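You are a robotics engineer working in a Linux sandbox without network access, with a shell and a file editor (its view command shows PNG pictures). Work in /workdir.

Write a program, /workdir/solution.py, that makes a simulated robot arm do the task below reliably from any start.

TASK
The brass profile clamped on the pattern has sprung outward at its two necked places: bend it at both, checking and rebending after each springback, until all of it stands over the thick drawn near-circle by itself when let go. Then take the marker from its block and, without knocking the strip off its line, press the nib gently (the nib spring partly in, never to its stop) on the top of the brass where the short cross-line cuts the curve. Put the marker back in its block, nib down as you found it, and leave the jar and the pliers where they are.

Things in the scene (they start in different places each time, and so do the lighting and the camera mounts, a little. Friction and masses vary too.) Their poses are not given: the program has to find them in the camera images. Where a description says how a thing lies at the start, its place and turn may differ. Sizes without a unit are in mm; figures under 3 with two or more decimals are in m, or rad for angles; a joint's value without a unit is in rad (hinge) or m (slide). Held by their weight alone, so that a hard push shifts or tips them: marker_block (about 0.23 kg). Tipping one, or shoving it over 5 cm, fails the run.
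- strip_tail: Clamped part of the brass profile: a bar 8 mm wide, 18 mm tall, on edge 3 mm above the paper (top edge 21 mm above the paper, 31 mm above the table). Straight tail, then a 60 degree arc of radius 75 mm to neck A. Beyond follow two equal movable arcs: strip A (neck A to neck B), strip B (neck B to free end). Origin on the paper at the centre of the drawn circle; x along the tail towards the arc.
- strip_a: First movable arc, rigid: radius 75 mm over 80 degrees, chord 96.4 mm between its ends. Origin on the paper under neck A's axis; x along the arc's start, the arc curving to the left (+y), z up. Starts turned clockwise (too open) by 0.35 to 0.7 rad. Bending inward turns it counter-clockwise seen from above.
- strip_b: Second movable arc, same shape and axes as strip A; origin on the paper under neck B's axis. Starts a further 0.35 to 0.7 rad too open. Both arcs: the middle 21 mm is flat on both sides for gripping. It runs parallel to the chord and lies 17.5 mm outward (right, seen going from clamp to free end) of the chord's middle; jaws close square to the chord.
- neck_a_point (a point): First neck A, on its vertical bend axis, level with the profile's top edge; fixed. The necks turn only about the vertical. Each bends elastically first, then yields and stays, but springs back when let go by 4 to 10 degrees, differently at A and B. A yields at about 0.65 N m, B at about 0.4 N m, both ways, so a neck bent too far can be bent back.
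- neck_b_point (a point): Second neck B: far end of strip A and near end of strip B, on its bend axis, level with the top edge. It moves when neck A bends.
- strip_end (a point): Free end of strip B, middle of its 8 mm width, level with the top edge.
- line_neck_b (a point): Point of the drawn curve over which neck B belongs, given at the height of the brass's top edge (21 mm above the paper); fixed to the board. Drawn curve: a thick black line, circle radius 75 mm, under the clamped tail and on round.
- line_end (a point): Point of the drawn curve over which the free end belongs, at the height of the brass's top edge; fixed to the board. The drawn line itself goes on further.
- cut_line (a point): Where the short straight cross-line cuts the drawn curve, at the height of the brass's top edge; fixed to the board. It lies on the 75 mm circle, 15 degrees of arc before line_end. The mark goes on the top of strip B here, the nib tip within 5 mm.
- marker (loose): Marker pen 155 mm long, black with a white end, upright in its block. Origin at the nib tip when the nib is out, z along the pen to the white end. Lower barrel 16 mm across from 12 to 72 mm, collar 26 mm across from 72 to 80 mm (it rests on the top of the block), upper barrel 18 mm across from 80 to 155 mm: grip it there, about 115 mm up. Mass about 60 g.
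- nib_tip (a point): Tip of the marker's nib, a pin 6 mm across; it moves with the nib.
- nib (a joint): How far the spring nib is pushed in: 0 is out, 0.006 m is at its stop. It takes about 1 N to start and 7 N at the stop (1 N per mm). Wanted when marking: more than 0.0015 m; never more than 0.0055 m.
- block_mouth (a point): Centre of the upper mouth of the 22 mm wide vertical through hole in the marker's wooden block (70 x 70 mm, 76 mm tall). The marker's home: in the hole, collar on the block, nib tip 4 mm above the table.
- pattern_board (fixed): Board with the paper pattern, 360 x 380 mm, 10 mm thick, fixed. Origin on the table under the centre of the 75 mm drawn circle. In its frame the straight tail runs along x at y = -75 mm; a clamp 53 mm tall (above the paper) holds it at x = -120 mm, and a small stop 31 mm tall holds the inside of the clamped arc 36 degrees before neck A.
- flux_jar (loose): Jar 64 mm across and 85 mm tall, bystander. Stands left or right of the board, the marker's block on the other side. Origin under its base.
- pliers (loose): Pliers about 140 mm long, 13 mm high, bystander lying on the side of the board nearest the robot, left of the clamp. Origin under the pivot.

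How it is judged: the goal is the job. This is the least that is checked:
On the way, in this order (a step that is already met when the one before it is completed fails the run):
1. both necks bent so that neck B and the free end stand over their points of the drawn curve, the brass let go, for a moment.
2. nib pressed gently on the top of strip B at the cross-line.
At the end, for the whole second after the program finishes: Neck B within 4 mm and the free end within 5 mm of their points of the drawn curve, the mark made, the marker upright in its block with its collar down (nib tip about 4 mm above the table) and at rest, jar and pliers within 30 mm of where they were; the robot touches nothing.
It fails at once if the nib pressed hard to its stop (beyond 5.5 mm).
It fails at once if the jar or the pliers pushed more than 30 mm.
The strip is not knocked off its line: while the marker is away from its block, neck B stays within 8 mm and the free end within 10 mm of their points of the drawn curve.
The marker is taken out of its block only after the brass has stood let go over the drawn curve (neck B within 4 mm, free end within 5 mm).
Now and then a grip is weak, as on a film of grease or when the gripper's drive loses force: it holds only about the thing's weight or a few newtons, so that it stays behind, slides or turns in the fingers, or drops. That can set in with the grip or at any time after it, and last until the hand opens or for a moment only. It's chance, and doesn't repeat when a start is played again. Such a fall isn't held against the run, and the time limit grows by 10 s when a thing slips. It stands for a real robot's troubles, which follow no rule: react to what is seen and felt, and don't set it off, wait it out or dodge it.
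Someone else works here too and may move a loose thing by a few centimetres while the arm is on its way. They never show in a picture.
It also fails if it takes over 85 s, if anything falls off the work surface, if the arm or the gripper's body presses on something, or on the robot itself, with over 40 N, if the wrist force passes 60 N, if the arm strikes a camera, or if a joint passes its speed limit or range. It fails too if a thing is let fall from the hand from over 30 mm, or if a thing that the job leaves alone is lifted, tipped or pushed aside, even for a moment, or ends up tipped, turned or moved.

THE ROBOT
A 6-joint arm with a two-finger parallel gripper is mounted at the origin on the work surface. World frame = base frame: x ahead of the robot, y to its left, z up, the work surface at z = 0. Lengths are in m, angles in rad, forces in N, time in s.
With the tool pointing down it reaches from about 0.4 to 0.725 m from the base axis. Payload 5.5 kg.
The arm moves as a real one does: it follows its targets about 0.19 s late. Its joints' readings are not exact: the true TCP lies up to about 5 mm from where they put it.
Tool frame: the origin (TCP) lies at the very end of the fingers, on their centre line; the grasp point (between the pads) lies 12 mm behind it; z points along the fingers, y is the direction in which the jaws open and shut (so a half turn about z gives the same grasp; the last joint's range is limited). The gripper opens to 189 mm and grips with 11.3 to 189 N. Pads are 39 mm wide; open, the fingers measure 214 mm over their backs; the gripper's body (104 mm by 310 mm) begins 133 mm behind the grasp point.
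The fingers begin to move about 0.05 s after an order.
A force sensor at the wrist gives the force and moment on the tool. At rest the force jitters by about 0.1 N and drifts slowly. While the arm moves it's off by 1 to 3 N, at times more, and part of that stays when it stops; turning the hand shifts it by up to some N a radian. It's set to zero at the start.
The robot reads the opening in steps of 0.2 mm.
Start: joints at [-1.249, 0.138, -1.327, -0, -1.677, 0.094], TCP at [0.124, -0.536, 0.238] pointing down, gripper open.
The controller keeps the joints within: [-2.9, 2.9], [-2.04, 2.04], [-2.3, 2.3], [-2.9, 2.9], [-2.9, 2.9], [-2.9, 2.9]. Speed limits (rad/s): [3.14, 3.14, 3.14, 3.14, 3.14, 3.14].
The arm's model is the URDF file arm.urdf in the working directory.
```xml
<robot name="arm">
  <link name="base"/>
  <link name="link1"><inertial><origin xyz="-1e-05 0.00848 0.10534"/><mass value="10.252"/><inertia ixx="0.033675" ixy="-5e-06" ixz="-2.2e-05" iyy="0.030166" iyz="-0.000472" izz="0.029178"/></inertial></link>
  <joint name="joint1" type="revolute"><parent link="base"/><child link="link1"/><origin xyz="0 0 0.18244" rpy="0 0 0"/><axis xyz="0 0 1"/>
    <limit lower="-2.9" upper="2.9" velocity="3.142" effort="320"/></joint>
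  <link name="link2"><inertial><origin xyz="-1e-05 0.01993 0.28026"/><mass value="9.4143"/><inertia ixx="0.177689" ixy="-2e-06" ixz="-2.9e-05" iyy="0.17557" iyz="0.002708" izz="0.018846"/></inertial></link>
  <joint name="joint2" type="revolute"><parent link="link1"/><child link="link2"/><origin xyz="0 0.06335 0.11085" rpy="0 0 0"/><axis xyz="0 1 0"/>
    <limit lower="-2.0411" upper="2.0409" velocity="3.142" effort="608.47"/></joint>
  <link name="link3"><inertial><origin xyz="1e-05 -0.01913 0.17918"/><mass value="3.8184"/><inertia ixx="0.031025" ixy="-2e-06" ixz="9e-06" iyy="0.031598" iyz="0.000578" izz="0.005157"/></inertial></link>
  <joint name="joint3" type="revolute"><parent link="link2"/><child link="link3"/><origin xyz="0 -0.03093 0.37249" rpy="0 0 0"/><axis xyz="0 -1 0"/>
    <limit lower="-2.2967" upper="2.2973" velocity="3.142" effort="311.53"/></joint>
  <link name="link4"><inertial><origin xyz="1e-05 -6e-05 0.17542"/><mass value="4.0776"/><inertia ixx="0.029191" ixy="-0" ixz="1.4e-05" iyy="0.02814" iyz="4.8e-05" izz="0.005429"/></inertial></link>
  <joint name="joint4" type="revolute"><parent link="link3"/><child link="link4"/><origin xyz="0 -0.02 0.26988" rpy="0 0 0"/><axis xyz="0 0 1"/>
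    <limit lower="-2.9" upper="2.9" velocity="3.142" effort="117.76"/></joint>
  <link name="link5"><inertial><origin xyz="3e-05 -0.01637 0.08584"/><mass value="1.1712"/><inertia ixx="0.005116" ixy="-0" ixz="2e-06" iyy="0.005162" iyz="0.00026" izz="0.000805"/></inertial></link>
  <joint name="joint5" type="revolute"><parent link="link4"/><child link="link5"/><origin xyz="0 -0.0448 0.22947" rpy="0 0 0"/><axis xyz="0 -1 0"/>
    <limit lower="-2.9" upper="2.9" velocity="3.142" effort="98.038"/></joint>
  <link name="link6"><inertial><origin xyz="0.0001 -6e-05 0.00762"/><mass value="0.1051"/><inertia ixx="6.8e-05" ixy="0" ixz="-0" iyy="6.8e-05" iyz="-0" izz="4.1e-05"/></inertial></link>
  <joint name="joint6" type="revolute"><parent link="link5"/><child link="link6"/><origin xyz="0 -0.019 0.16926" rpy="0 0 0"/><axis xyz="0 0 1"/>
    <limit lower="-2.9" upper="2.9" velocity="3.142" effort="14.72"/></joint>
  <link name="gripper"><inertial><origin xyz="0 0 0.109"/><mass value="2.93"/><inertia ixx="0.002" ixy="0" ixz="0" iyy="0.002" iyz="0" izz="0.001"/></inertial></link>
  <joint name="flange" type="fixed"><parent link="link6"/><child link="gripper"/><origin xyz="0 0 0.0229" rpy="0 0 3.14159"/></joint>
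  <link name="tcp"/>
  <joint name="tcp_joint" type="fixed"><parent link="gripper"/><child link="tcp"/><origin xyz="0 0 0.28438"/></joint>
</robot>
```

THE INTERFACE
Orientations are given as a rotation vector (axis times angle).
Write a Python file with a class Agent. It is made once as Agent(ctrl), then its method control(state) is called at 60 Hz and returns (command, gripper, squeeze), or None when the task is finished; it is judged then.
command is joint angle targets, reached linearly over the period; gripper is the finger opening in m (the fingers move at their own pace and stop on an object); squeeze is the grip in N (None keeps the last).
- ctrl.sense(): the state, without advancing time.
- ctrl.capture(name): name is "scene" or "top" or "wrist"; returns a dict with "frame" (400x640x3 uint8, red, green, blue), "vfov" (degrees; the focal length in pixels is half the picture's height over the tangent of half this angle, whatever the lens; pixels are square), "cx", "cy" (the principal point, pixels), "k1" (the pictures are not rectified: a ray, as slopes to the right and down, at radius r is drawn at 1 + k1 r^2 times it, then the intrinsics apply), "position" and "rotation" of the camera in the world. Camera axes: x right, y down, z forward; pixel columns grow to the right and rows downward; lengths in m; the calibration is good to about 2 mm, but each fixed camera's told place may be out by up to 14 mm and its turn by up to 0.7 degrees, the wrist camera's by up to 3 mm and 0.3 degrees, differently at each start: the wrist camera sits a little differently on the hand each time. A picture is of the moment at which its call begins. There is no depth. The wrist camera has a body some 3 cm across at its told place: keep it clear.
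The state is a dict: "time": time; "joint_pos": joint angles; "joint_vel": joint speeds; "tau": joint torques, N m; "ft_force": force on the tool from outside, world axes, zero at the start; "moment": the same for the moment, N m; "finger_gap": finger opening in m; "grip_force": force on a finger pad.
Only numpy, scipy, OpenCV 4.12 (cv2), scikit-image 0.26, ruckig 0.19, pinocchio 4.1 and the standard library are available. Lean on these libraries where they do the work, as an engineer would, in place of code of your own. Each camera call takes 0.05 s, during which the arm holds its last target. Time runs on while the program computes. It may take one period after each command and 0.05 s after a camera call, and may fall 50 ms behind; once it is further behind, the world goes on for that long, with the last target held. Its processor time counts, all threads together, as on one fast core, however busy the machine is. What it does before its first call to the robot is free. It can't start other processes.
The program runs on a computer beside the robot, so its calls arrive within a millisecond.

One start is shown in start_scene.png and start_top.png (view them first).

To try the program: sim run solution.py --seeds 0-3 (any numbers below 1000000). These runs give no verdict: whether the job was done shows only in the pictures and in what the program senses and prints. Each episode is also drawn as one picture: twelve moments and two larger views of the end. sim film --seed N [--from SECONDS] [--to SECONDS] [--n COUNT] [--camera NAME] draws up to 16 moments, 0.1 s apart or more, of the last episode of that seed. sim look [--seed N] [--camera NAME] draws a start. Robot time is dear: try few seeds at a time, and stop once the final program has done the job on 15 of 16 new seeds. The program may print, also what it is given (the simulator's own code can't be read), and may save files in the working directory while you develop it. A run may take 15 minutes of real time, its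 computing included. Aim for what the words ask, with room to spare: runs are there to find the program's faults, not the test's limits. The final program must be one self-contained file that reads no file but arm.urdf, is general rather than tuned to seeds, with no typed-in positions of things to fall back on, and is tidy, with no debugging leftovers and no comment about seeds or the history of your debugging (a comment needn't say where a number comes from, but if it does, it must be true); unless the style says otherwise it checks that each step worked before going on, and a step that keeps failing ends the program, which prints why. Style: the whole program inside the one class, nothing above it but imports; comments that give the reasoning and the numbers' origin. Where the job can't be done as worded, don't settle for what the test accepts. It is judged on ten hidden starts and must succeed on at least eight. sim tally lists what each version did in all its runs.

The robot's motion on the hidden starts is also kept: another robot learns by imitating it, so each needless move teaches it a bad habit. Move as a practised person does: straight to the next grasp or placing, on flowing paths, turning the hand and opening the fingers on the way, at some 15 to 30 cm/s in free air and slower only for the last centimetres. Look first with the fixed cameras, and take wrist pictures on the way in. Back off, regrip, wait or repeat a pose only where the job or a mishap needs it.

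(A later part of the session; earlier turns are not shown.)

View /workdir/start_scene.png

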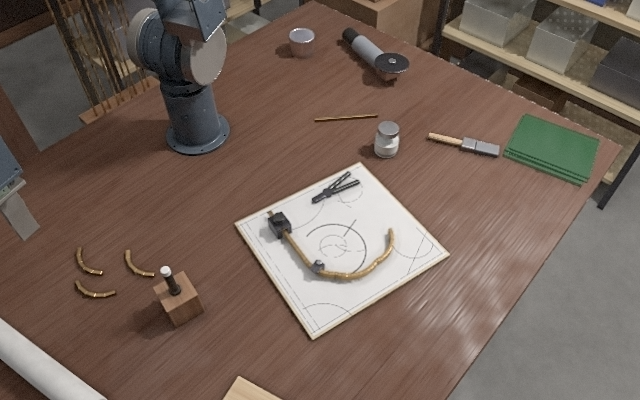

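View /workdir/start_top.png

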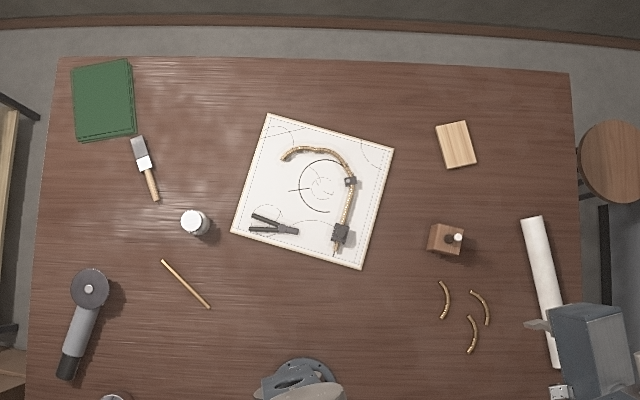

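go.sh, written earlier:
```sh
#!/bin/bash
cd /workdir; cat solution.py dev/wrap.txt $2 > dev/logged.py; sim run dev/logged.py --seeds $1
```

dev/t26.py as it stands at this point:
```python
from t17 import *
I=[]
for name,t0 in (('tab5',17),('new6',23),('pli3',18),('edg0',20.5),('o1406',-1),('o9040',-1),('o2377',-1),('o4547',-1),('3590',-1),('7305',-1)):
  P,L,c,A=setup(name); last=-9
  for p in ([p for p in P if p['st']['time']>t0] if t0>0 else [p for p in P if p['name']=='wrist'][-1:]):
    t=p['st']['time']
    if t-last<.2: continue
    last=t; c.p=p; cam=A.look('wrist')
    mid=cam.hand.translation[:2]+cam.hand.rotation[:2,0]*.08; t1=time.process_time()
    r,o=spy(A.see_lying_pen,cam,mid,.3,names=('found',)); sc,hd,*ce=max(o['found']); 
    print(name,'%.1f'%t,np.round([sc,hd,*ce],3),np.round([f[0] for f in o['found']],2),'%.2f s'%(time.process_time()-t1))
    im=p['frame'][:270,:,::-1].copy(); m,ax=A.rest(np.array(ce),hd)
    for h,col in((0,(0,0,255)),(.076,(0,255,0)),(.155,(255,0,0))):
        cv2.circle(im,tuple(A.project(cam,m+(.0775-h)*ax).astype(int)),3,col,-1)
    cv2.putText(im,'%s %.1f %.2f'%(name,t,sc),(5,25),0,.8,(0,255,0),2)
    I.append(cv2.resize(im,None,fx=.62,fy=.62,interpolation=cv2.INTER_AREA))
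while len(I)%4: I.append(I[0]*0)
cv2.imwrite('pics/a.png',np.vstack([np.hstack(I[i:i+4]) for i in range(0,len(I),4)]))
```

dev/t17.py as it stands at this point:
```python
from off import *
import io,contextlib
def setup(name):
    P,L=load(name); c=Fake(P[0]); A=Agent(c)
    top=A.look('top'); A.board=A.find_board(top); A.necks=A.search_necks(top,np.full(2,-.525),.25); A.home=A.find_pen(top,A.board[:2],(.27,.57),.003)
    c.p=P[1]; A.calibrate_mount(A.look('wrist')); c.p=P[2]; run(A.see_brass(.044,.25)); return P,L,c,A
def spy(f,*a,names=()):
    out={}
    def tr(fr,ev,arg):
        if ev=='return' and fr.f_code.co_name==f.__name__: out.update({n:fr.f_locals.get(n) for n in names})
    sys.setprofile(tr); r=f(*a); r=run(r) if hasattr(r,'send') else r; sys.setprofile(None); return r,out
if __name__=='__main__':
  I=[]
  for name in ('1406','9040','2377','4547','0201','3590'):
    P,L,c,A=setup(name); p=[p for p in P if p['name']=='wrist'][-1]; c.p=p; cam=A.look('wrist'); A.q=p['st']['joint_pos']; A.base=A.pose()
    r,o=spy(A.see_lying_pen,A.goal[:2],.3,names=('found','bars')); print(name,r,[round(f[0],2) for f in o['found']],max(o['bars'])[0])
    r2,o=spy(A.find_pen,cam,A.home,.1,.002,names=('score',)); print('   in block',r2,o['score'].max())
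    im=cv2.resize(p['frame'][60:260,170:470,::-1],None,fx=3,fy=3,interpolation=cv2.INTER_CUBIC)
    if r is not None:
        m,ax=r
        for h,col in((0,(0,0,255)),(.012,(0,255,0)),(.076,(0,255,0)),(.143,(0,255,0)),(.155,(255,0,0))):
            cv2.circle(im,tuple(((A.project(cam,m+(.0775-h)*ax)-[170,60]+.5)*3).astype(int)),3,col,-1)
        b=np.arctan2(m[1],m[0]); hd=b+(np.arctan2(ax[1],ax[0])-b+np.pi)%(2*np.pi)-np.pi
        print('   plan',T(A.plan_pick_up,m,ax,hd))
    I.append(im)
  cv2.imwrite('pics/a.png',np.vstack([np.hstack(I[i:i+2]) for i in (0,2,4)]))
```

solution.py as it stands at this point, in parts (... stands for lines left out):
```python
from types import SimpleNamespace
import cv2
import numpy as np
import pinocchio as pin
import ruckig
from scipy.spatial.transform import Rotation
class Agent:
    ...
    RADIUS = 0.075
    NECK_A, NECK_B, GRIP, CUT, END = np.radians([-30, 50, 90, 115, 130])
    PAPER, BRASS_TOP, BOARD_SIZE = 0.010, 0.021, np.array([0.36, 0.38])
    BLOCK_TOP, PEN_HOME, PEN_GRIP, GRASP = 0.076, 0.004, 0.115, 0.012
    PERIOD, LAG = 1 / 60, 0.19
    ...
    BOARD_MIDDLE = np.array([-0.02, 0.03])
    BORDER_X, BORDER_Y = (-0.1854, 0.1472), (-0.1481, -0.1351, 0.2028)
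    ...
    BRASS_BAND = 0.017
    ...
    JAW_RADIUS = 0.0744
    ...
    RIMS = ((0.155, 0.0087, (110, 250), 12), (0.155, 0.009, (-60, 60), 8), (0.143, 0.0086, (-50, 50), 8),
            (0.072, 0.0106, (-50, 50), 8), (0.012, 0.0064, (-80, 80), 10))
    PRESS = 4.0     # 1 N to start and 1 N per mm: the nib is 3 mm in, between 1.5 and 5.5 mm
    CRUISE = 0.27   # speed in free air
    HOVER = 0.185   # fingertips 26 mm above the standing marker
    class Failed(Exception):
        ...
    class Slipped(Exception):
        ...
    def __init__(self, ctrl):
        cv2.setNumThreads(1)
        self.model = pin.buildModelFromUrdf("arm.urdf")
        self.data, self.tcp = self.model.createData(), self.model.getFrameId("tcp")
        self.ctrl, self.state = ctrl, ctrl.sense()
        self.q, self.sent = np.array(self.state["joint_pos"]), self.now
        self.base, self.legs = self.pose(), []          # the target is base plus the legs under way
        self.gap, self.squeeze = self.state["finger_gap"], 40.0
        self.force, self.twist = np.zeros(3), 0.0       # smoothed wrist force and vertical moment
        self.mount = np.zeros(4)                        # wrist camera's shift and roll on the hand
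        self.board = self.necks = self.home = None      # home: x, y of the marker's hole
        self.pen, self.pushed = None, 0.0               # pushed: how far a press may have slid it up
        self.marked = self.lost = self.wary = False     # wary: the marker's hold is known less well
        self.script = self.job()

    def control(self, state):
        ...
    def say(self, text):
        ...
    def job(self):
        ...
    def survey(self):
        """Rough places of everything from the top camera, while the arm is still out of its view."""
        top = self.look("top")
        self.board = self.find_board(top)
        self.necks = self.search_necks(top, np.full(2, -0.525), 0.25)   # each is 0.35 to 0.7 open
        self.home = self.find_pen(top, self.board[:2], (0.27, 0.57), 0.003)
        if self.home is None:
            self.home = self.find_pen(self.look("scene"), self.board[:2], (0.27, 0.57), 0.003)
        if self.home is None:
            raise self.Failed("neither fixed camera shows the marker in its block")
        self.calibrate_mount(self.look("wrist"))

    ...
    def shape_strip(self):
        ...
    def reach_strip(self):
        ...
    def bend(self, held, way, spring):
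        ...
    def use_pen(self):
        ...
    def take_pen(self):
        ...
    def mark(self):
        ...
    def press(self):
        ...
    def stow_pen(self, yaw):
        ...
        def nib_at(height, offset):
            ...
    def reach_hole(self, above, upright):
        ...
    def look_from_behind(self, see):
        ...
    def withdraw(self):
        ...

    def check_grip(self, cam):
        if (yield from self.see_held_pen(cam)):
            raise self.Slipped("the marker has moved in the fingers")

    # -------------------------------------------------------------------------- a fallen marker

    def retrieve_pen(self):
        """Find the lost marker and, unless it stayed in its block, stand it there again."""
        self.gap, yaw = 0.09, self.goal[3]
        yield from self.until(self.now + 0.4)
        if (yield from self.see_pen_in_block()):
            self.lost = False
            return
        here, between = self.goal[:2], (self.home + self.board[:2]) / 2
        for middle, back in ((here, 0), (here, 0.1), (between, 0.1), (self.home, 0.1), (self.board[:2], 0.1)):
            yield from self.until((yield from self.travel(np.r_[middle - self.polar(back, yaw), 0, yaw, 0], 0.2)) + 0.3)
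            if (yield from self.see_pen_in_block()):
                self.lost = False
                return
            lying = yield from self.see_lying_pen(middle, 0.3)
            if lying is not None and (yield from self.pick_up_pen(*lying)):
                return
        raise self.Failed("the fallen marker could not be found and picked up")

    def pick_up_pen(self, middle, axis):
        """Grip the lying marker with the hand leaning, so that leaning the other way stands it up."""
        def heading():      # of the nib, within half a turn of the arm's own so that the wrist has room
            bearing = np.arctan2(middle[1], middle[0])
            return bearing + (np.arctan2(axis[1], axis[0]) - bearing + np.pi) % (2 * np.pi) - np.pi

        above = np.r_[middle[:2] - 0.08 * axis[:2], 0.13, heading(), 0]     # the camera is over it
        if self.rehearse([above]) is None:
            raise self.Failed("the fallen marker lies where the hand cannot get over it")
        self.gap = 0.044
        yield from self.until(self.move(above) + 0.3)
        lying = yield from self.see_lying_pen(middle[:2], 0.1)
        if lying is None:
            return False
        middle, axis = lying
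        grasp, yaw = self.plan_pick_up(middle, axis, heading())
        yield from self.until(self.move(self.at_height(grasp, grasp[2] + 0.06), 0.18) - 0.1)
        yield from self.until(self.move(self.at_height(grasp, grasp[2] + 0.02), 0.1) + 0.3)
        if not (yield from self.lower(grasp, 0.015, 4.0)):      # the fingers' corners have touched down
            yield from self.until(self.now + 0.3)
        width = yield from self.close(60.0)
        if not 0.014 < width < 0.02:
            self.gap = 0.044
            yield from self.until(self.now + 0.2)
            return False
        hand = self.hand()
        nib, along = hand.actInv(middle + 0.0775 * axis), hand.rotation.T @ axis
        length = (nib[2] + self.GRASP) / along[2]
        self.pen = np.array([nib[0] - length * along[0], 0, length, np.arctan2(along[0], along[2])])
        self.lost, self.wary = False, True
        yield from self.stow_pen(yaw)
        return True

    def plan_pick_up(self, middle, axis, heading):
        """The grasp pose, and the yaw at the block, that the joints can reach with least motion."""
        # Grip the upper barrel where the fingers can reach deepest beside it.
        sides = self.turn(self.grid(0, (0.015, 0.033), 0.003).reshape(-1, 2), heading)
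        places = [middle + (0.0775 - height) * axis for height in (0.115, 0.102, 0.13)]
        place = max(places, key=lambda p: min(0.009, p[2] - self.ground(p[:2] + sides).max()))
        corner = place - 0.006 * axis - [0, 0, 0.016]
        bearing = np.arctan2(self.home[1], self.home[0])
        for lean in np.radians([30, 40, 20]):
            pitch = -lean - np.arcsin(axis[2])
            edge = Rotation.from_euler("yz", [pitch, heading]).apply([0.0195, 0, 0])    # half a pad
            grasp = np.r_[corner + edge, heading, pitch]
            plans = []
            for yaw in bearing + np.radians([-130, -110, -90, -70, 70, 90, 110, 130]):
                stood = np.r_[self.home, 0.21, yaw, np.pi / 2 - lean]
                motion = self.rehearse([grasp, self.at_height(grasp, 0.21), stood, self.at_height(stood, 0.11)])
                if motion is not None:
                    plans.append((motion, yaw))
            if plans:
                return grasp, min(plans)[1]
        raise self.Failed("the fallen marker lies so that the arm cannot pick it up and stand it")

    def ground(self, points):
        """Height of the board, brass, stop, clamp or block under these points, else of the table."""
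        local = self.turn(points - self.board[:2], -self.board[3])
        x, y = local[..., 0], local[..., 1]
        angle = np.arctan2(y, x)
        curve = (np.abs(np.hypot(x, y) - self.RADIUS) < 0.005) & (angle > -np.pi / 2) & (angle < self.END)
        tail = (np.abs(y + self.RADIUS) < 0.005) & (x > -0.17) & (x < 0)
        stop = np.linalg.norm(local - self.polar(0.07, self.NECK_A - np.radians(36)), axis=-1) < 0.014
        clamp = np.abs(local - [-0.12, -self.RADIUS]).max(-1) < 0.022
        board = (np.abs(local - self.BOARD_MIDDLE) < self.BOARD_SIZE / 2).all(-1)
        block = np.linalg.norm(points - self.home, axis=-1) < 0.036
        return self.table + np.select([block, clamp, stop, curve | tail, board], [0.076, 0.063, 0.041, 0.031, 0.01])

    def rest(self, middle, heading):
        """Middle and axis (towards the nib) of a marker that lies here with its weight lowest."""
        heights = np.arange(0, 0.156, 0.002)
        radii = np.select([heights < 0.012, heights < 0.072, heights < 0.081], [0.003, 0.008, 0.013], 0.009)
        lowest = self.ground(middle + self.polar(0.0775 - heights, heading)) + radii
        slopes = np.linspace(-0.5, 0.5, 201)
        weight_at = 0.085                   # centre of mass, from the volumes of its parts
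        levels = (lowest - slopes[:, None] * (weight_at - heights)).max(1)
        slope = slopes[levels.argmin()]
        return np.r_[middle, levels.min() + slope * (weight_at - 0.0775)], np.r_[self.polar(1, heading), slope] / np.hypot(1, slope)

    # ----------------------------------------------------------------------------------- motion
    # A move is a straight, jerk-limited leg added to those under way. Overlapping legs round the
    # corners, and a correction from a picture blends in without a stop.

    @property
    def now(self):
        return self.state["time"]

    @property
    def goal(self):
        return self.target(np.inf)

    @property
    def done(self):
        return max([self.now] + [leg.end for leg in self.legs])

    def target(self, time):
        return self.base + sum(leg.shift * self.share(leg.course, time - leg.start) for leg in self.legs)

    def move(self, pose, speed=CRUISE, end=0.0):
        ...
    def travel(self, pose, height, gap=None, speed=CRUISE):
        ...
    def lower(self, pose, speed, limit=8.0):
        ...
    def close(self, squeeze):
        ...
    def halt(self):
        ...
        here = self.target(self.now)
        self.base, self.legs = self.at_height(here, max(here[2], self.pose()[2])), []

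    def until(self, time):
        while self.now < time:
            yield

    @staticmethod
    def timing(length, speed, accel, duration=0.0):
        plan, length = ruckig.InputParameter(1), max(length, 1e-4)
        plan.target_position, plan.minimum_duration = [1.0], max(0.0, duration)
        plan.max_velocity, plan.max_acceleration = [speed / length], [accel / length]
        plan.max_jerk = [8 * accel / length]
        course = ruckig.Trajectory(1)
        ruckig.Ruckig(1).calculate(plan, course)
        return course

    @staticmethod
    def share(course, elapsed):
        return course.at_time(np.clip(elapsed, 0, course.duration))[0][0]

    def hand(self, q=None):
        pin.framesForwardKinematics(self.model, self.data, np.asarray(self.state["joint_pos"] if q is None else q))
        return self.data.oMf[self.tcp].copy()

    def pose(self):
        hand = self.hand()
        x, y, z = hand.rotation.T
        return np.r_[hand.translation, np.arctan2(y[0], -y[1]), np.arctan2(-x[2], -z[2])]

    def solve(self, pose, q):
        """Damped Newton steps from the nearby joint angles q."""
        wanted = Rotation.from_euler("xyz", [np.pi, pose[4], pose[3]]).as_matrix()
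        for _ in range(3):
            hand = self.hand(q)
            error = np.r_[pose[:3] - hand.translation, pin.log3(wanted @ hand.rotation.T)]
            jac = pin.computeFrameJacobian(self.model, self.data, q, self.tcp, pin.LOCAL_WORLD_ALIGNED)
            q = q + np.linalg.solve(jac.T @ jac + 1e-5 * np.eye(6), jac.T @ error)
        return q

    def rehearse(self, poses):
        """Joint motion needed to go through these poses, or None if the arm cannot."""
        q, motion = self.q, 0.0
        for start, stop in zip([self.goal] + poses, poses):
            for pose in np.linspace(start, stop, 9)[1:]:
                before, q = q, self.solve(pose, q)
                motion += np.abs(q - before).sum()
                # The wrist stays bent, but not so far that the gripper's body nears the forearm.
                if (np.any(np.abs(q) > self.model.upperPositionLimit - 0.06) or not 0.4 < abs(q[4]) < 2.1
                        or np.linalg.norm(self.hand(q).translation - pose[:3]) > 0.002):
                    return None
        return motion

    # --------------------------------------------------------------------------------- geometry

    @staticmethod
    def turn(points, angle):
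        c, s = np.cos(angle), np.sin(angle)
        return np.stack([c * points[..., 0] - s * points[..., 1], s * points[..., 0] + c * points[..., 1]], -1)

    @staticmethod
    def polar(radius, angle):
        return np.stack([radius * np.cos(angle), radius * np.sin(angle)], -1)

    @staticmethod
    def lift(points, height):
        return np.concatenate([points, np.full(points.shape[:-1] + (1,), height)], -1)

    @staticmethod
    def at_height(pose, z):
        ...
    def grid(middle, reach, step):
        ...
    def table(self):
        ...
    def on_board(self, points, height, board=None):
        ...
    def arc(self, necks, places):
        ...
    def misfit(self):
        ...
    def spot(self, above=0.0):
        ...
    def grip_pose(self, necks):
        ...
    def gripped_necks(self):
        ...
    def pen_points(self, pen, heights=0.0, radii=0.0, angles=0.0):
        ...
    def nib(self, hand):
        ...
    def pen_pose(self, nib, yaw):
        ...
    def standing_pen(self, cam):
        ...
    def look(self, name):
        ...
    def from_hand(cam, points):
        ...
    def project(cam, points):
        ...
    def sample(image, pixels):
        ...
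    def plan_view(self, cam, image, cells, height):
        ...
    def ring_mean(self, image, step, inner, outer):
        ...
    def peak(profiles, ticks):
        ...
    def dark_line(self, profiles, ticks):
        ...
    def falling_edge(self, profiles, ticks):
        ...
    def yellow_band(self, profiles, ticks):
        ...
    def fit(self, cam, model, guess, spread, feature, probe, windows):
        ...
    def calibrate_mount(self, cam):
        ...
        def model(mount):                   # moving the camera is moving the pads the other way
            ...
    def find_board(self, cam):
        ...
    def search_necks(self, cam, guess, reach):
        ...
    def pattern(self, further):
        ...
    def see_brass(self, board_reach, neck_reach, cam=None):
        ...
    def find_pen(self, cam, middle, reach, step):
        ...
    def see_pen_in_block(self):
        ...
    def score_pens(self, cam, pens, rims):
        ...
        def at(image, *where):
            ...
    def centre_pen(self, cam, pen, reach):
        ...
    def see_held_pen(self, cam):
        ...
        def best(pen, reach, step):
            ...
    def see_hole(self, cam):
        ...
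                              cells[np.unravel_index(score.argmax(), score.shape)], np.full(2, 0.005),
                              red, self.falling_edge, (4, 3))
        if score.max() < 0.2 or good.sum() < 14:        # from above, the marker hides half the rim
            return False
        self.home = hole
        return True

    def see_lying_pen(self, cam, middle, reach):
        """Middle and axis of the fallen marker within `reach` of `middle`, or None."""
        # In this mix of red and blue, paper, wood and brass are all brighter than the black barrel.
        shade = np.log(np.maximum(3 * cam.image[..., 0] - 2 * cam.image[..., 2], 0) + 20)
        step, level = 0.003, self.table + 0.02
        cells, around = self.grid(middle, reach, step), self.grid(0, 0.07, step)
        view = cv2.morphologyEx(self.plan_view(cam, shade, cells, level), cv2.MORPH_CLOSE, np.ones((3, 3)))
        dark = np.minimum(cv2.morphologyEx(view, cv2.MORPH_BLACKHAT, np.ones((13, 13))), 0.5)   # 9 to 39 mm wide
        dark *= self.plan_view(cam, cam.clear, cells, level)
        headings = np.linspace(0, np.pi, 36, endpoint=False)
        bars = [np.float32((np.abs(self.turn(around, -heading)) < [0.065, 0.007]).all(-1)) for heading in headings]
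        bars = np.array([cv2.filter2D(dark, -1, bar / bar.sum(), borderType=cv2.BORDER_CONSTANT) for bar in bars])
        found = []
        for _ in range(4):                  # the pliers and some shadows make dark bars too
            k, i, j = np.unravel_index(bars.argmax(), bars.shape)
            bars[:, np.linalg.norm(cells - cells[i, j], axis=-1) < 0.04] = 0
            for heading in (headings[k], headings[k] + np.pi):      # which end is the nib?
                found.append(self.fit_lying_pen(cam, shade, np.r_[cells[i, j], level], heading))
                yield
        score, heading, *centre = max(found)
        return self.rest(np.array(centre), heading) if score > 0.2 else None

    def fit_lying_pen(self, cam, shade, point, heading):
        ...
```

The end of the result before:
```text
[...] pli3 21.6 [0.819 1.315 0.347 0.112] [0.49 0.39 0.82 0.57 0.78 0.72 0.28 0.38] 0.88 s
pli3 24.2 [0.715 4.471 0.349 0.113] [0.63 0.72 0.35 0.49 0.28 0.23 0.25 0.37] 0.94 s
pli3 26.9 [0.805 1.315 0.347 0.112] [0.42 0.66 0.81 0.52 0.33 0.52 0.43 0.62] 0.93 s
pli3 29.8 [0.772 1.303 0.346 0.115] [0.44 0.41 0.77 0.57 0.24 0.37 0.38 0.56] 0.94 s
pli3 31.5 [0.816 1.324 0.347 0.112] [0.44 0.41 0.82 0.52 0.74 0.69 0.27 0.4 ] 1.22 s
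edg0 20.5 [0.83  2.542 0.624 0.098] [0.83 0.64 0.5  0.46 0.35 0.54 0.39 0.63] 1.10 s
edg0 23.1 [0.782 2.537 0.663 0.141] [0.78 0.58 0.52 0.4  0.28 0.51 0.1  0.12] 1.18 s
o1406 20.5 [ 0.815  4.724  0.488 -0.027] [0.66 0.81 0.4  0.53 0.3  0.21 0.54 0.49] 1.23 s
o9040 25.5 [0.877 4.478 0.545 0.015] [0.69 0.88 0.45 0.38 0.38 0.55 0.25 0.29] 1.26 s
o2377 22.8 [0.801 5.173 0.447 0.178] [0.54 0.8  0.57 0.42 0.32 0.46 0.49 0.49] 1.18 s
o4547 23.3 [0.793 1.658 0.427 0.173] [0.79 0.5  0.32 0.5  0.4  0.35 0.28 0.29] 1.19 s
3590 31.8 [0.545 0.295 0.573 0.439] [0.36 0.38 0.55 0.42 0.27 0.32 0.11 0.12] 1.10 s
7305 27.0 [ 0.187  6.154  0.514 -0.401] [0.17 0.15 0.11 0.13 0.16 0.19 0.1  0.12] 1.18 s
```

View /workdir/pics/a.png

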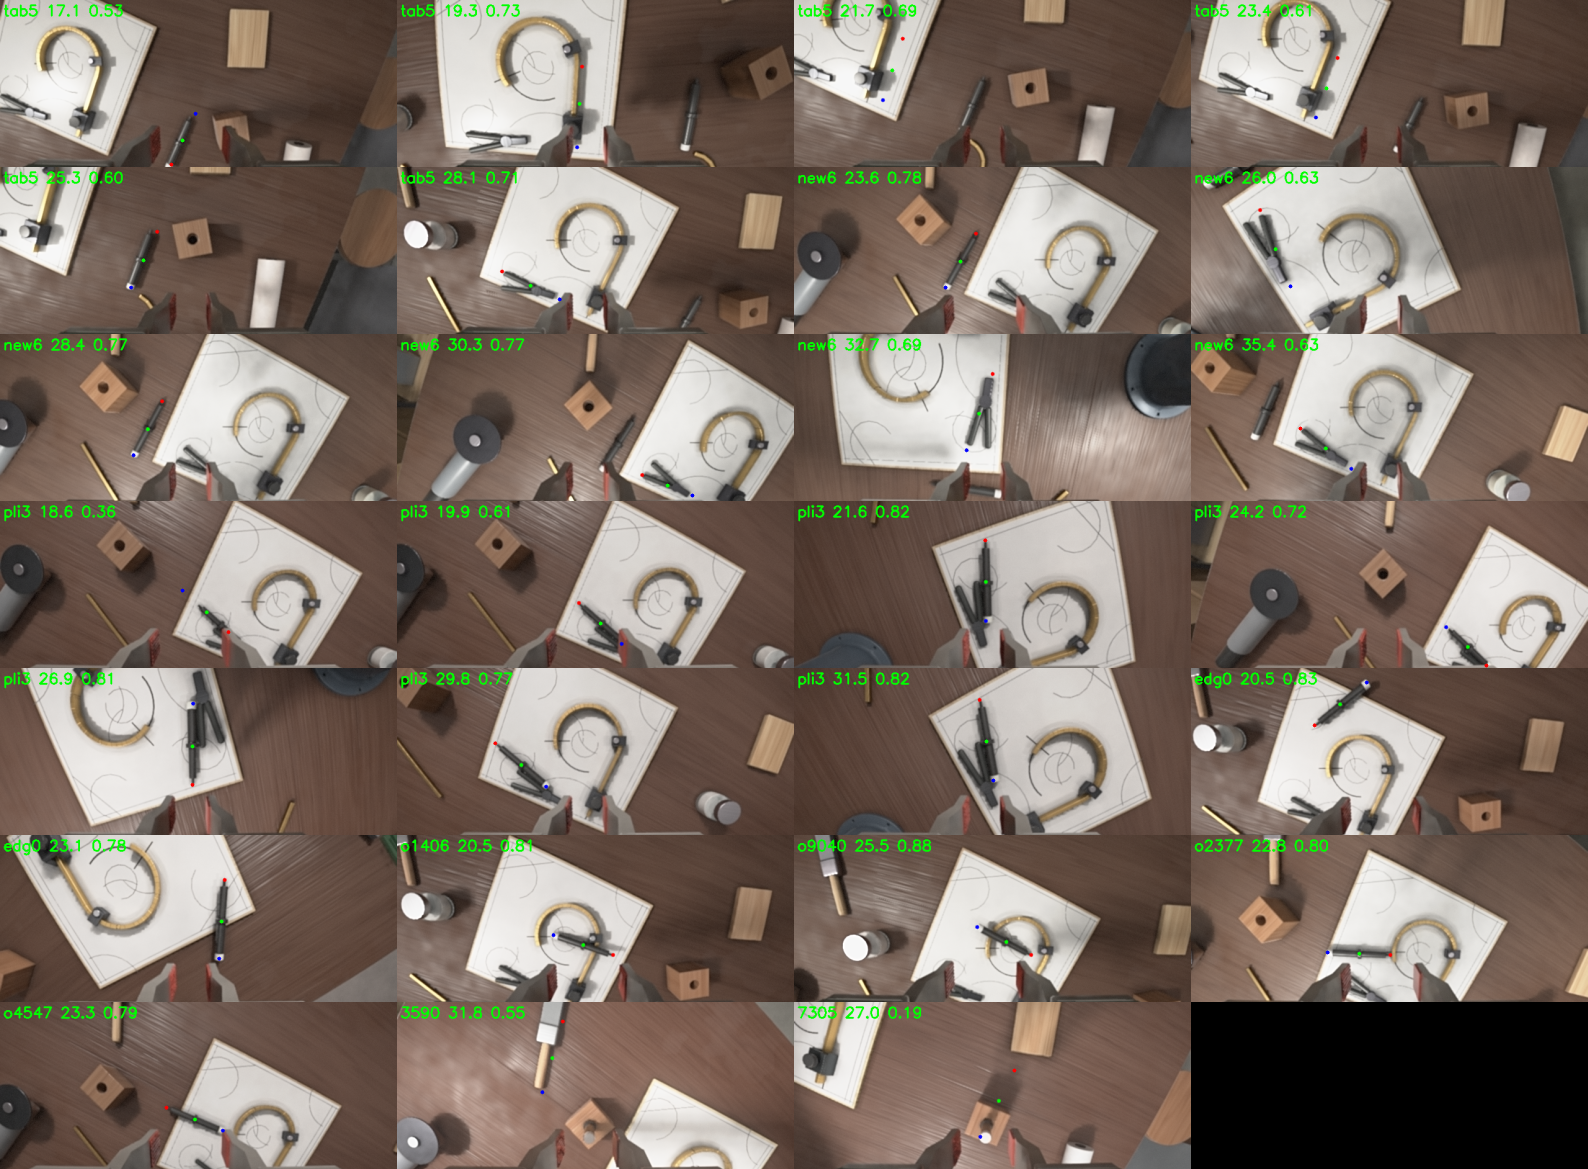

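```bash
cd /workdir && python - <<'E'
s=open('solution.py').read()
def rep(a,b):
    global s
    assert s.count(a)==1,(s.count(a),a); s=s.replace(a,b)
i=s.index('    def see_lying_pen(')
s=s[:i]+'''    @staticmethod
    def shade(cam):
        """A mix of red and blue in which paper, wood and brass are all brighter than the black barrel."""
        return np.log(np.maximum(3 * cam.image[..., 0] - 2 * cam.image[..., 2], 0) + 20)

    def see_lying_pen(self, cam, middle, reach):
        """Middle and axis of the fallen marker within `reach` of `middle`, or None."""
        def dark_things(picture):           # between 9 and 39 mm wide
            view = cv2.morphologyEx(self.plan_view(picture, self.shade(picture), cells, level), cv2.MORPH_CLOSE, np.ones((3, 3)))
            return np.minimum(cv2.morphologyEx(view, cv2.MORPH_BLACKHAT, np.ones((13, 13))), 0.5)

        step, level = 0.003, self.table + 0.02
        cells, around = self.grid(middle, reach, step), self.grid(0, 0.07, step)
        # The pliers and some shadows make dark bars too, but they were there at the survey.
        old = cv2.dilate(dark_things(self.top), np.ones((11, 11)))
        dark = dark_things(cam) * np.clip(2 - 4 * old, 0.2, 1) * self.plan_view(cam, cam.clear, cells, level)
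        headings = np.linspace(0, np.pi, 36, endpoint=False)
        bars = [np.float32((np.abs(self.turn(around, -heading)) < [0.065, 0.007]).all(-1)) for heading in headings]
        bars = np.array([cv2.filter2D(dark, -1, bar / bar.sum(), borderType=cv2.BORDER_CONSTANT) for bar in bars])
        k, i, j = np.unravel_index(bars.argmax(), bars.shape)
        yield
        # A marker fits clearly better one way round than the other; other things do not.
        worse, best = sorted(self.fit_lying_pen(cam, np.r_[cells[i, j], level], headings[k] + turn) for turn in (0, np.pi))
        return self.rest(np.array(best[2:]), best[1]) if best[0] > max(0.16, 1.4 * worse[0]) else None

    def fit_lying_pen(self, cam, point, heading):
        """Refine a lying marker's middle and heading; returns its score, heading and x, y."""
        # Steps from light to dark, each as (along, across) outside and inside, in mm from the middle:
        # the barrels' sides, the shoulder and the sides of the nib, and the white end.
        outline = [(a, s * 11, a, s * 6) for a in np.r_[-60:-5:9, 12:62:8] for s in (-1, 1)]
        outline += [(69, s * 6, 62, s * 6) for s in (-1, 1)] + [(a, s * 7, a, 0) for a in (70, 72, 74) for s in (-1, 1)]
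        end = [(a, c, a + 9, c) for a in (-73, -69) for c in (-4, 0, 4)]
        features = (self.shade(cam), outline), (np.log(cam.image[..., 2] + 20), end)
        for span, fine in ((0.024, 0.003), (0.006, 0.0015), (0.002, 0.0005)):
            # One picture gives no depth, but the marker must rest on what is known to be there.
            rested, axis = self.rest(point[:2], heading)
            point = cam.place + (point - cam.place) * (rested[2] - cam.place[2]) / (point[2] - cam.place[2])
            shifts, turns, scores = self.lift(self.grid(0, span, fine).reshape(-1, 2), 0), np.linspace(-5, 5, 9) * span, 1
            for feature, steps in features:
                steps = np.reshape(steps, (-1, 2)) / 1000
                flat = self.turn(steps * [np.hypot(*axis[:2]), 1], heading + turns[:, None])
                models = self.lift(flat, 0) + steps[:, :1] * [0, 0, axis[2]]
                values = self.sample(feature, self.project(cam, point + shifts[:, None, None] + models))
                scores = scores * np.maximum(np.clip(values[..., ::2] - values[..., 1::2], -0.9, 0.9).mean(-1), 0)
            i, j = np.unravel_index(scores.argmax(), scores.shape)
            point, heading = point + shifts[i], heading + turns[j]
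        return scores.max(), heading, *point[:2]
'''
rep('''        top = self.look("top")
        self.board = self.find_board(top)
        self.necks = self.search_necks(top, np.full(2, -0.525), 0.25)   # each is 0.35 to 0.7 open
        self.home = self.find_pen(top, self.board[:2], (0.27, 0.57), 0.003)
''','''        self.top = self.look("top")
        self.board = self.find_board(self.top)
        self.necks = self.search_necks(self.top, np.full(2, -0.525), 0.25)  # each is 0.35 to 0.7 open
        self.home = self.find_pen(self.top, self.board[:2], (0.27, 0.57), 0.003)
''')
rep('''        self.board = self.necks = self.home = None      # home: x, y of the marker's hole
''','''        self.top = None                                 # the top camera's picture of the start
        self.board = self.necks = self.home = None      # home: x, y of the marker's hole
''')
open('solution.py','w').write(s)
s=open('dev/t26.py').read()
s=s.replace("names=('found',)); sc,hd,*ce=max(o['found']);","names=('best','worse','bars')); sc,hd,*ce=o['best'];").replace("np.round([f[0] for f in o['found']],2)","'worse %.2f bar %.2f'%(o['worse'][0],o['bars'].max()),r is not None").replace("'%s %.1f %.2f'%(name,t,sc)","'%s %.1f %.2f %s'%(name,t,sc,r is not None)")
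open('dev/t26.py','w').write(s)
s=open('dev/t17.py').read().replace("top=A.look('top');","top=A.top=A.look('top');"); open('dev/t17.py','w').write(s)
E
python dev/t26.py
```

View /workdir/pics/a.png

```text
tab5 17.1 [ 0.172  6.101  0.397 -0.328] worse 0.07 bar 0.47 True 0.92 s
tab5 19.3 [ 0.126  6.126  0.398 -0.331] worse 0.06 bar 0.38 False 0.78 s
tab5 21.7 [ 0.056  2.982  0.408 -0.329] worse 0.03 bar 0.43 False 0.85 s
tab5 23.4 [0.06  6.209 0.564 0.033] worse 0.04 bar 0.30 False 0.77 s
tab5 25.3 [ 0.214  6.044  0.401 -0.327] worse 0.11 bar 0.50 True 0.77 s
tab5 28.1 [0.082 6.341 0.563 0.045] worse 0.06 bar 0.26 False 0.78 s
new6 23.6 [0.318 6.231 0.383 0.289] worse 0.07 bar 0.49 True 0.85 s
new6 26.0 [0.236 6.191 0.383 0.284] worse 0.03 bar 0.25 True 0.86 s
new6 28.4 [ 0.312 -0.062  0.383  0.289] worse 0.07 bar 0.47 True 0.78 s
new6 30.3 [0.282 6.243 0.385 0.29 ] worse 0.07 bar 0.45 True 0.77 s
new6 32.7 [0.06  3.144 0.356 0.29 ] worse 0.05 bar 0.21 False 0.84 s
new6 35.4 [ 0.18  -0.062  0.382  0.285] worse 0.07 bar 0.49 True 0.78 s
pli3 18.6 [0.05  2.109 0.512 0.054] worse 0.03 bar 0.28 False 0.87 s
pli3 19.9 [0.052 2.114 0.511 0.054] worse 0.03 bar 0.30 False 0.86 s
pli3 21.6 [0.06  2.339 0.501 0.049] worse 0.05 bar 0.33 False 0.81 s
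pli3 24.2 [0.339 1.341 0.347 0.105] worse 0.29 bar 0.28 False 0.79 s
pli3 26.9 [0.05  2.266 0.505 0.047] worse 0.03 bar 0.27 False 0.80 s
pli3 29.8 [0.071 2.139 0.509 0.051] worse 0.06 bar 0.33 False 0.84 s
pli3 31.5 [ 0.008  4.82   0.629 -0.031] worse 0.01 bar 0.36 False 0.80 s
edg0 20.5 [0.501 2.546 0.624 0.097] worse 0.22 bar 0.49 True 0.77 s
edg0 23.1 [0.515 2.543 0.663 0.14 ] worse 0.19 bar 0.50 True 0.79 s
o1406 20.5 [ 0.414  4.728  0.488 -0.027] worse 0.21 bar 0.47 True 0.82 s
o9040 25.5 [0.485 4.488 0.546 0.014] worse 0.28 bar 0.50 True 0.78 s
o2377 22.8 [0.322 5.174 0.448 0.179] worse 0.09 bar 0.50 True 0.83 s
o4547 23.3 [0.393 1.663 0.427 0.175] worse 0.10 bar 0.50 True 0.80 s
3590 31.8 [0.038 3.71  0.481 0.268] worse 0.00 bar 0.17 False 0.82 s
7305 27.0 [ 0.006  3.648  0.45  -0.444] worse 0.00 bar 0.15 False 0.84 s
```

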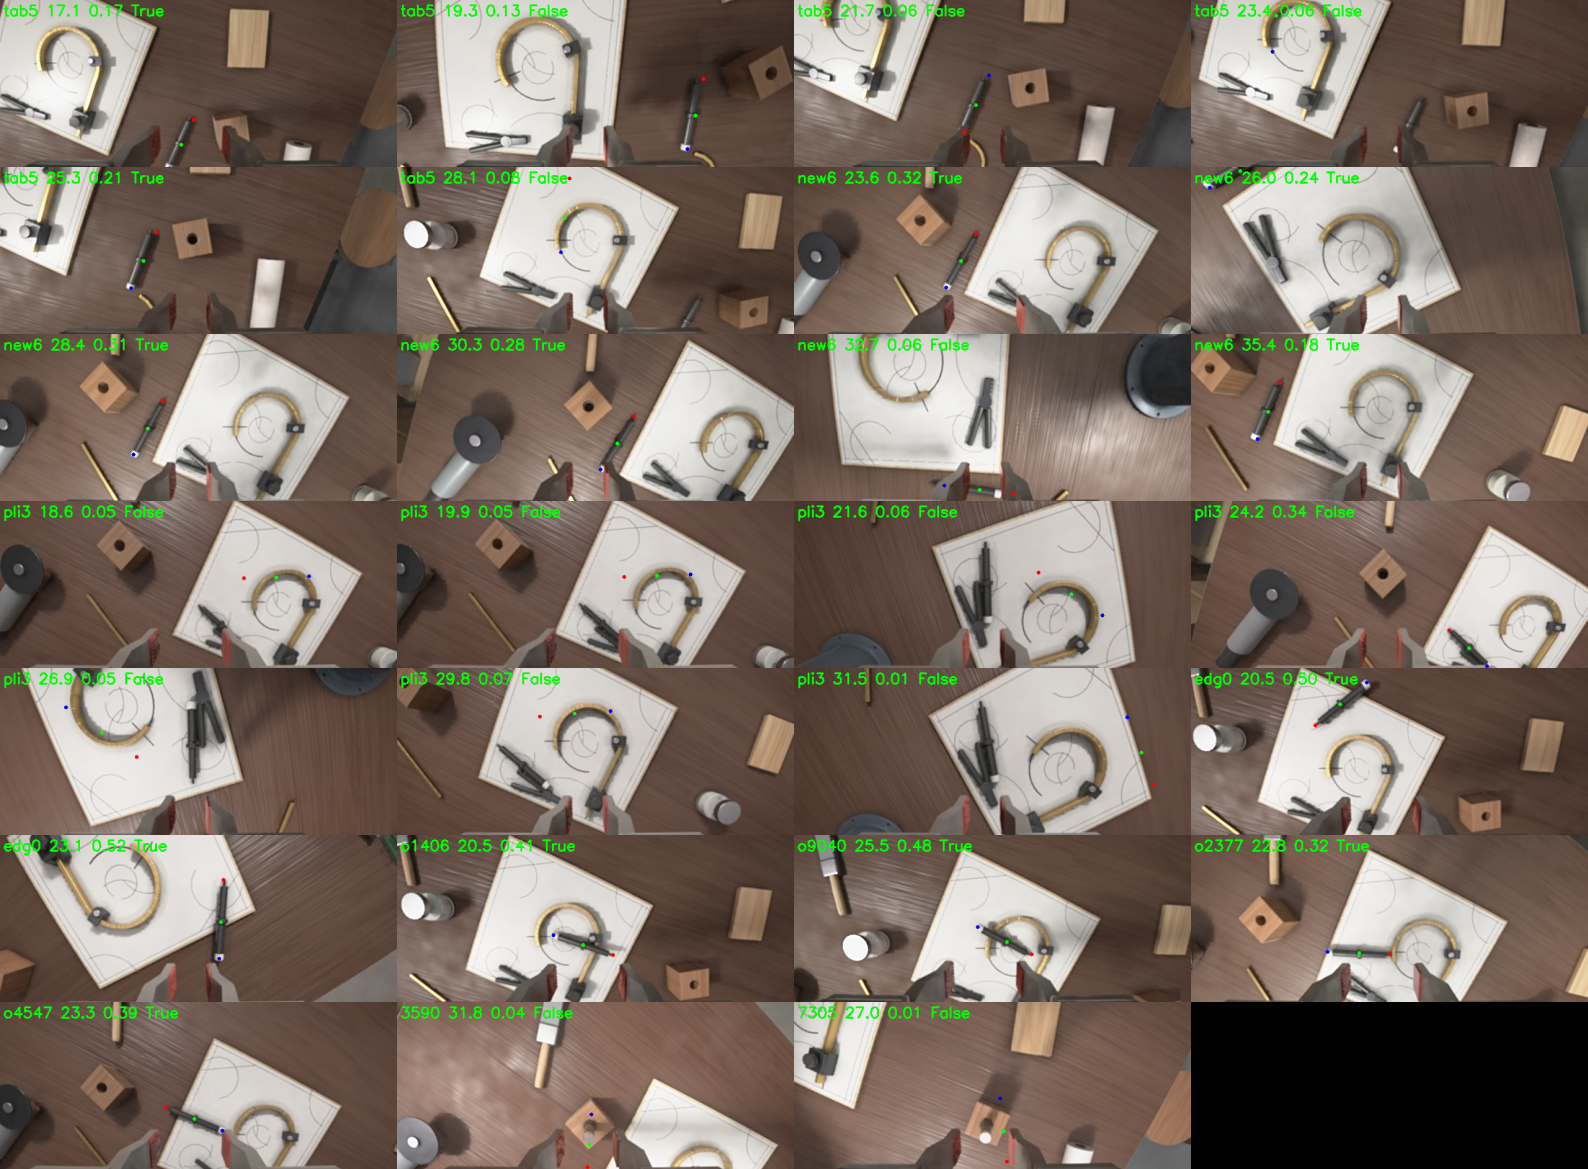

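```bash
cd /workdir && python - <<'E'
s=open('solution.py').read()
def rep(a,b):
    global s
    assert s.count(a)==1,(s.count(a),a); s=s.replace(a,b)
i=s.index('    def retrieve_pen('); j=s.index('    def ground(')
s=s[:i]+'''    def retrieve_pen(self):
        """Find the lost marker and, unless it stayed in its block, stand it there again.

        It is gripped with the hand leaning, so that leaning the other way stands it up. That
        suits only a marker lying across the arm's reach; any other is turned first.
        """
        lying = yield from self.search_pen()
        if lying is not None:
            plan = self.plan_stand(*lying)
            if plan is None:
                lying = yield from self.turn_pen(*lying)
                plan = self.plan_stand(*lying)
            if plan is None:
                raise self.Failed("the arm cannot stand the fallen marker up")
            lean, yaw = plan
            middle, axis = yield from self.grip_lying_pen(*lying, lean)
            hand = self.hand()
            nib, along = hand.actInv(middle + 0.0775 * axis), hand.rotation.T @ axis
            length = (nib[2] + self.GRASP) / along[2]
            self.pen = np.array([nib[0] - length * along[0], 0, length, np.arctan2(along[0], along[2])])
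            yield from self.stow_pen(yaw)
        self.lost = False

    def search_pen(self):
        """Middle and axis of the marker where it lies, or None if it stands in its block."""
        self.gap, yaw = 0.09, self.goal[3]
        yield from self.until(self.now + 0.4)
        for place in (self.goal[:2], (self.home + self.board[:2]) / 2, self.home, self.board[:2]):
            if (yield from self.see_pen_in_block()):
                return None
            # The hand hides all behind its fingers, so it stays short of the place.
            arrive = yield from self.travel(np.r_[place - self.polar(0.13, yaw), 0, yaw, 0], 0.2)
            yield from self.until(arrive + 0.3)
            lying = yield from self.see_lying_pen(place, 0.27)
            if lying is not None:
                return lying
        raise self.Failed("the fallen marker is not to be seen lying free")

    def turn_pen(self, middle, axis):
        """Lay the marker across the arm's reach on the board's bare far corner; returns how it lies."""
        middle, axis = yield from self.grip_lying_pen(middle, axis, 0)
        heading = np.arctan2(axis[1], axis[0])
        turn = (self.board[3] - heading) % np.pi - np.pi / 2
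        place = self.on_board(np.array([0.1, 0.12]), 0)
        down = np.r_[place[:2] + self.turn(self.goal[:2] - middle[:2], turn), place[2] - 0.005, self.goal[3] + turn, 0]
        yield from self.until((yield from self.travel(down, 0.11, speed=0.2)) - 0.3)    # over the block
        yield from self.touch_down(down)
        self.gap = 0.044
        yield from self.until(self.now + 0.2)
        return self.rest(place[:2], heading + turn)

    def grip_lying_pen(self, middle, axis, lean):
        """Look from close above, grip, and return how the marker lay."""
        grasp = self.lying_grasp(middle, axis, lean)
        above = np.r_[middle[:2] - self.polar(0.09, grasp[3]), 0.13, grasp[3], 0]   # the camera is over it
        if self.rehearse([above, grasp]) is None:
            raise self.Failed("the fallen marker is out of reach")
        yield from self.until((yield from self.travel(above, 0.13, 0.044)) - 0.4)
        yield from self.until(max(self.move(above), self.done) + 0.25)
        lying = yield from self.see_lying_pen(middle[:2], 0.12)
        if lying is None or lying[1] @ axis < 0.9:
            raise self.Slipped("the marker has rolled on")
        grasp = self.lying_grasp(*lying, lean)
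        yield from self.until(self.move(self.at_height(grasp, 0.12), 0.2) - 0.3)
        yield from self.touch_down(grasp)
        if not 0.014 < (yield from self.close(60.0)) < 0.02:
            raise self.Slipped("the fingers missed the marker")
        return lying

    def touch_down(self, pose):
        """Go down until the fingertips meet the ground, and stay just off it."""
        if not (yield from self.lower(self.at_height(pose, pose[2] + 0.015), 0.1)):
            raise self.Failed("something is in the way of the fingers")
        if not (yield from self.lower(pose, 0.012, 3.0)):
            yield from self.until(self.now + 0.3)

    def lying_grasp(self, middle, axis, lean):
        """The pose that grips the upper barrel, where the fingers can reach deepest beside it."""
        bearing = np.arctan2(middle[1], middle[0])
        swing = (np.arctan2(axis[1], axis[0]) - bearing + np.pi) % (2 * np.pi) - np.pi
        yaw, pitch = bearing + swing, -lean - np.arcsin(axis[2])
        fingers = self.turn(self.grid(0, (0.018, 0.033), 0.003).reshape(-1, 2), yaw)
        places = [middle + (0.0775 - height) * axis for height in (0.115, 0.105, 0.13)]
        depths = [min(0.009, place[2] - self.ground(place[:2] + fingers).max()) for place in places]
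        if max(depths) < 0:
            raise self.Failed("there is no room for the fingers beside the fallen marker")
        # The pads' low rear corner aims 5 mm into the ground. Leaning, only their corner grips.
        corner = places[np.argmax(depths)] - (0.006 if lean else 0.0195) * axis - [0, 0, 0.016]
        tip = corner + Rotation.from_euler("yz", [pitch, yaw]).apply([0.0195, 0, 0])
        if not lean and abs(swing) > np.pi / 2:         # the same grip, with room for the last joint
            return np.r_[tip, yaw - np.pi * np.sign(swing), -pitch]
        return np.r_[tip, yaw, pitch]

    def plan_stand(self, middle, axis):
        """The lean at the grip and the yaw at the block that need least joint motion, or None."""
        behind = middle[:2] - self.turn(self.grid([0.08, 0], (0.03, 0.04), 0.01), np.arctan2(axis[1], axis[0]))
        if self.ground(behind).max() > middle[2] + 0.025:   # the hand would lean on the clamp or block
            return None
        bearing = np.arctan2(self.home[1], self.home[0])
        for lean in np.radians([30, 22]):
            grasp, plans = self.lying_grasp(middle, axis, lean), []
            for yaw in bearing + np.radians([-130, -110, -90, -70, 70, 90, 110, 130]):
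                stood = np.r_[self.home, 0.21, yaw, np.pi / 2 - lean]
                motion = self.rehearse([grasp, self.at_height(grasp, 0.21), stood, self.at_height(stood, 0.11)])
                if motion is not None:
                    plans.append((motion, yaw))
            if plans:
                return lean, min(plans)[1]
        return None

'''+s[j:]
rep('''    def see_lying_pen(self, cam, middle, reach):''','''    def see_lying_pen(self, middle, reach):''')
rep('''        step, level = 0.003, self.table + 0.02
''','''        cam, step, level = self.look("wrist"), 0.003, self.table + 0.02
''')
rep('max(0.16, 1.4 * worse[0])','max(0.11, 1.4 * worse[0])')
open('solution.py','w').write(s)
E
dev/go.sh 6 dev/h_drop.txt
```

```text
seed 6: ran (47.15 s, 2.0 s of it while the program computed)
  peaks (forces smoothed over 0.04 s; joint_speed as a share of its limit): {'wrist_N': 15.92, 'joint_speed': 0.41}
  printed:
    LOG 2377
      8.3 s  let go: neck B 2.4 mm and the end 9.5 mm off
     11.2 s  let go: neck B 0.6 mm and the end 1.6 mm off
     19.5 s  marked with 3.7 N
     20.7 s  the grip on the marker has lost its force
     21.1 s  the marker has left the fingers
     25.0 s  the marker has rolled on
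     29.2 s  the marker has rolled on
     33.3 s  the marker has rolled on
     37.5 s  the marker has rolled on
     41.6 s  the marker has rolled on
     45.8 s  the marker has rolled on
     45.8 s  stopped: the marker keeps slipping
seed 6 drawn, picture: /workdir/pics/film_35_6.png
1 run
```

```bash
cd /workdir && sed -i 's/spy(A.see_lying_pen,cam,mid,.3,/spy(A.see_lying_pen,mid,.12 if cam.hand.translation[2]<.15 else .27,/' dev/t26.py && sed "s/^for name,t0 in .*/for name,t0 in ((sys.argv[1],float(sys.argv[2])),):/; s/if t-last<.2/if t-last<.2 or t>float(sys.argv[3])/; s/fx=.62,fy=.62/fx=1,fy=1/; s/%4/%2/; s/i+4/i+2/; s/len(I),4/len(I),2/" dev/t26.py > dev/t28.py && python dev/t28.py 2377 22 29.3
```

View /workdir/pics/a.png

```text
2377 22.9 [0.157 1.176 0.53  0.314] worse 0.00 bar 0.39 True 0.83 s
2377 24.9 [0.309 1.232 0.546 0.321] worse 0.25 bar 0.49 False 0.53 s
2377 25.4 [0.32  1.227 0.545 0.321] worse 0.25 bar 0.49 False 0.46 s
2377 27.2 [0.133 1.16  0.531 0.313] worse 0.02 bar 0.38 True 0.77 s
2377 29.0 [0.308 1.232 0.546 0.321] worse 0.24 bar 0.49 False 0.53 s
```

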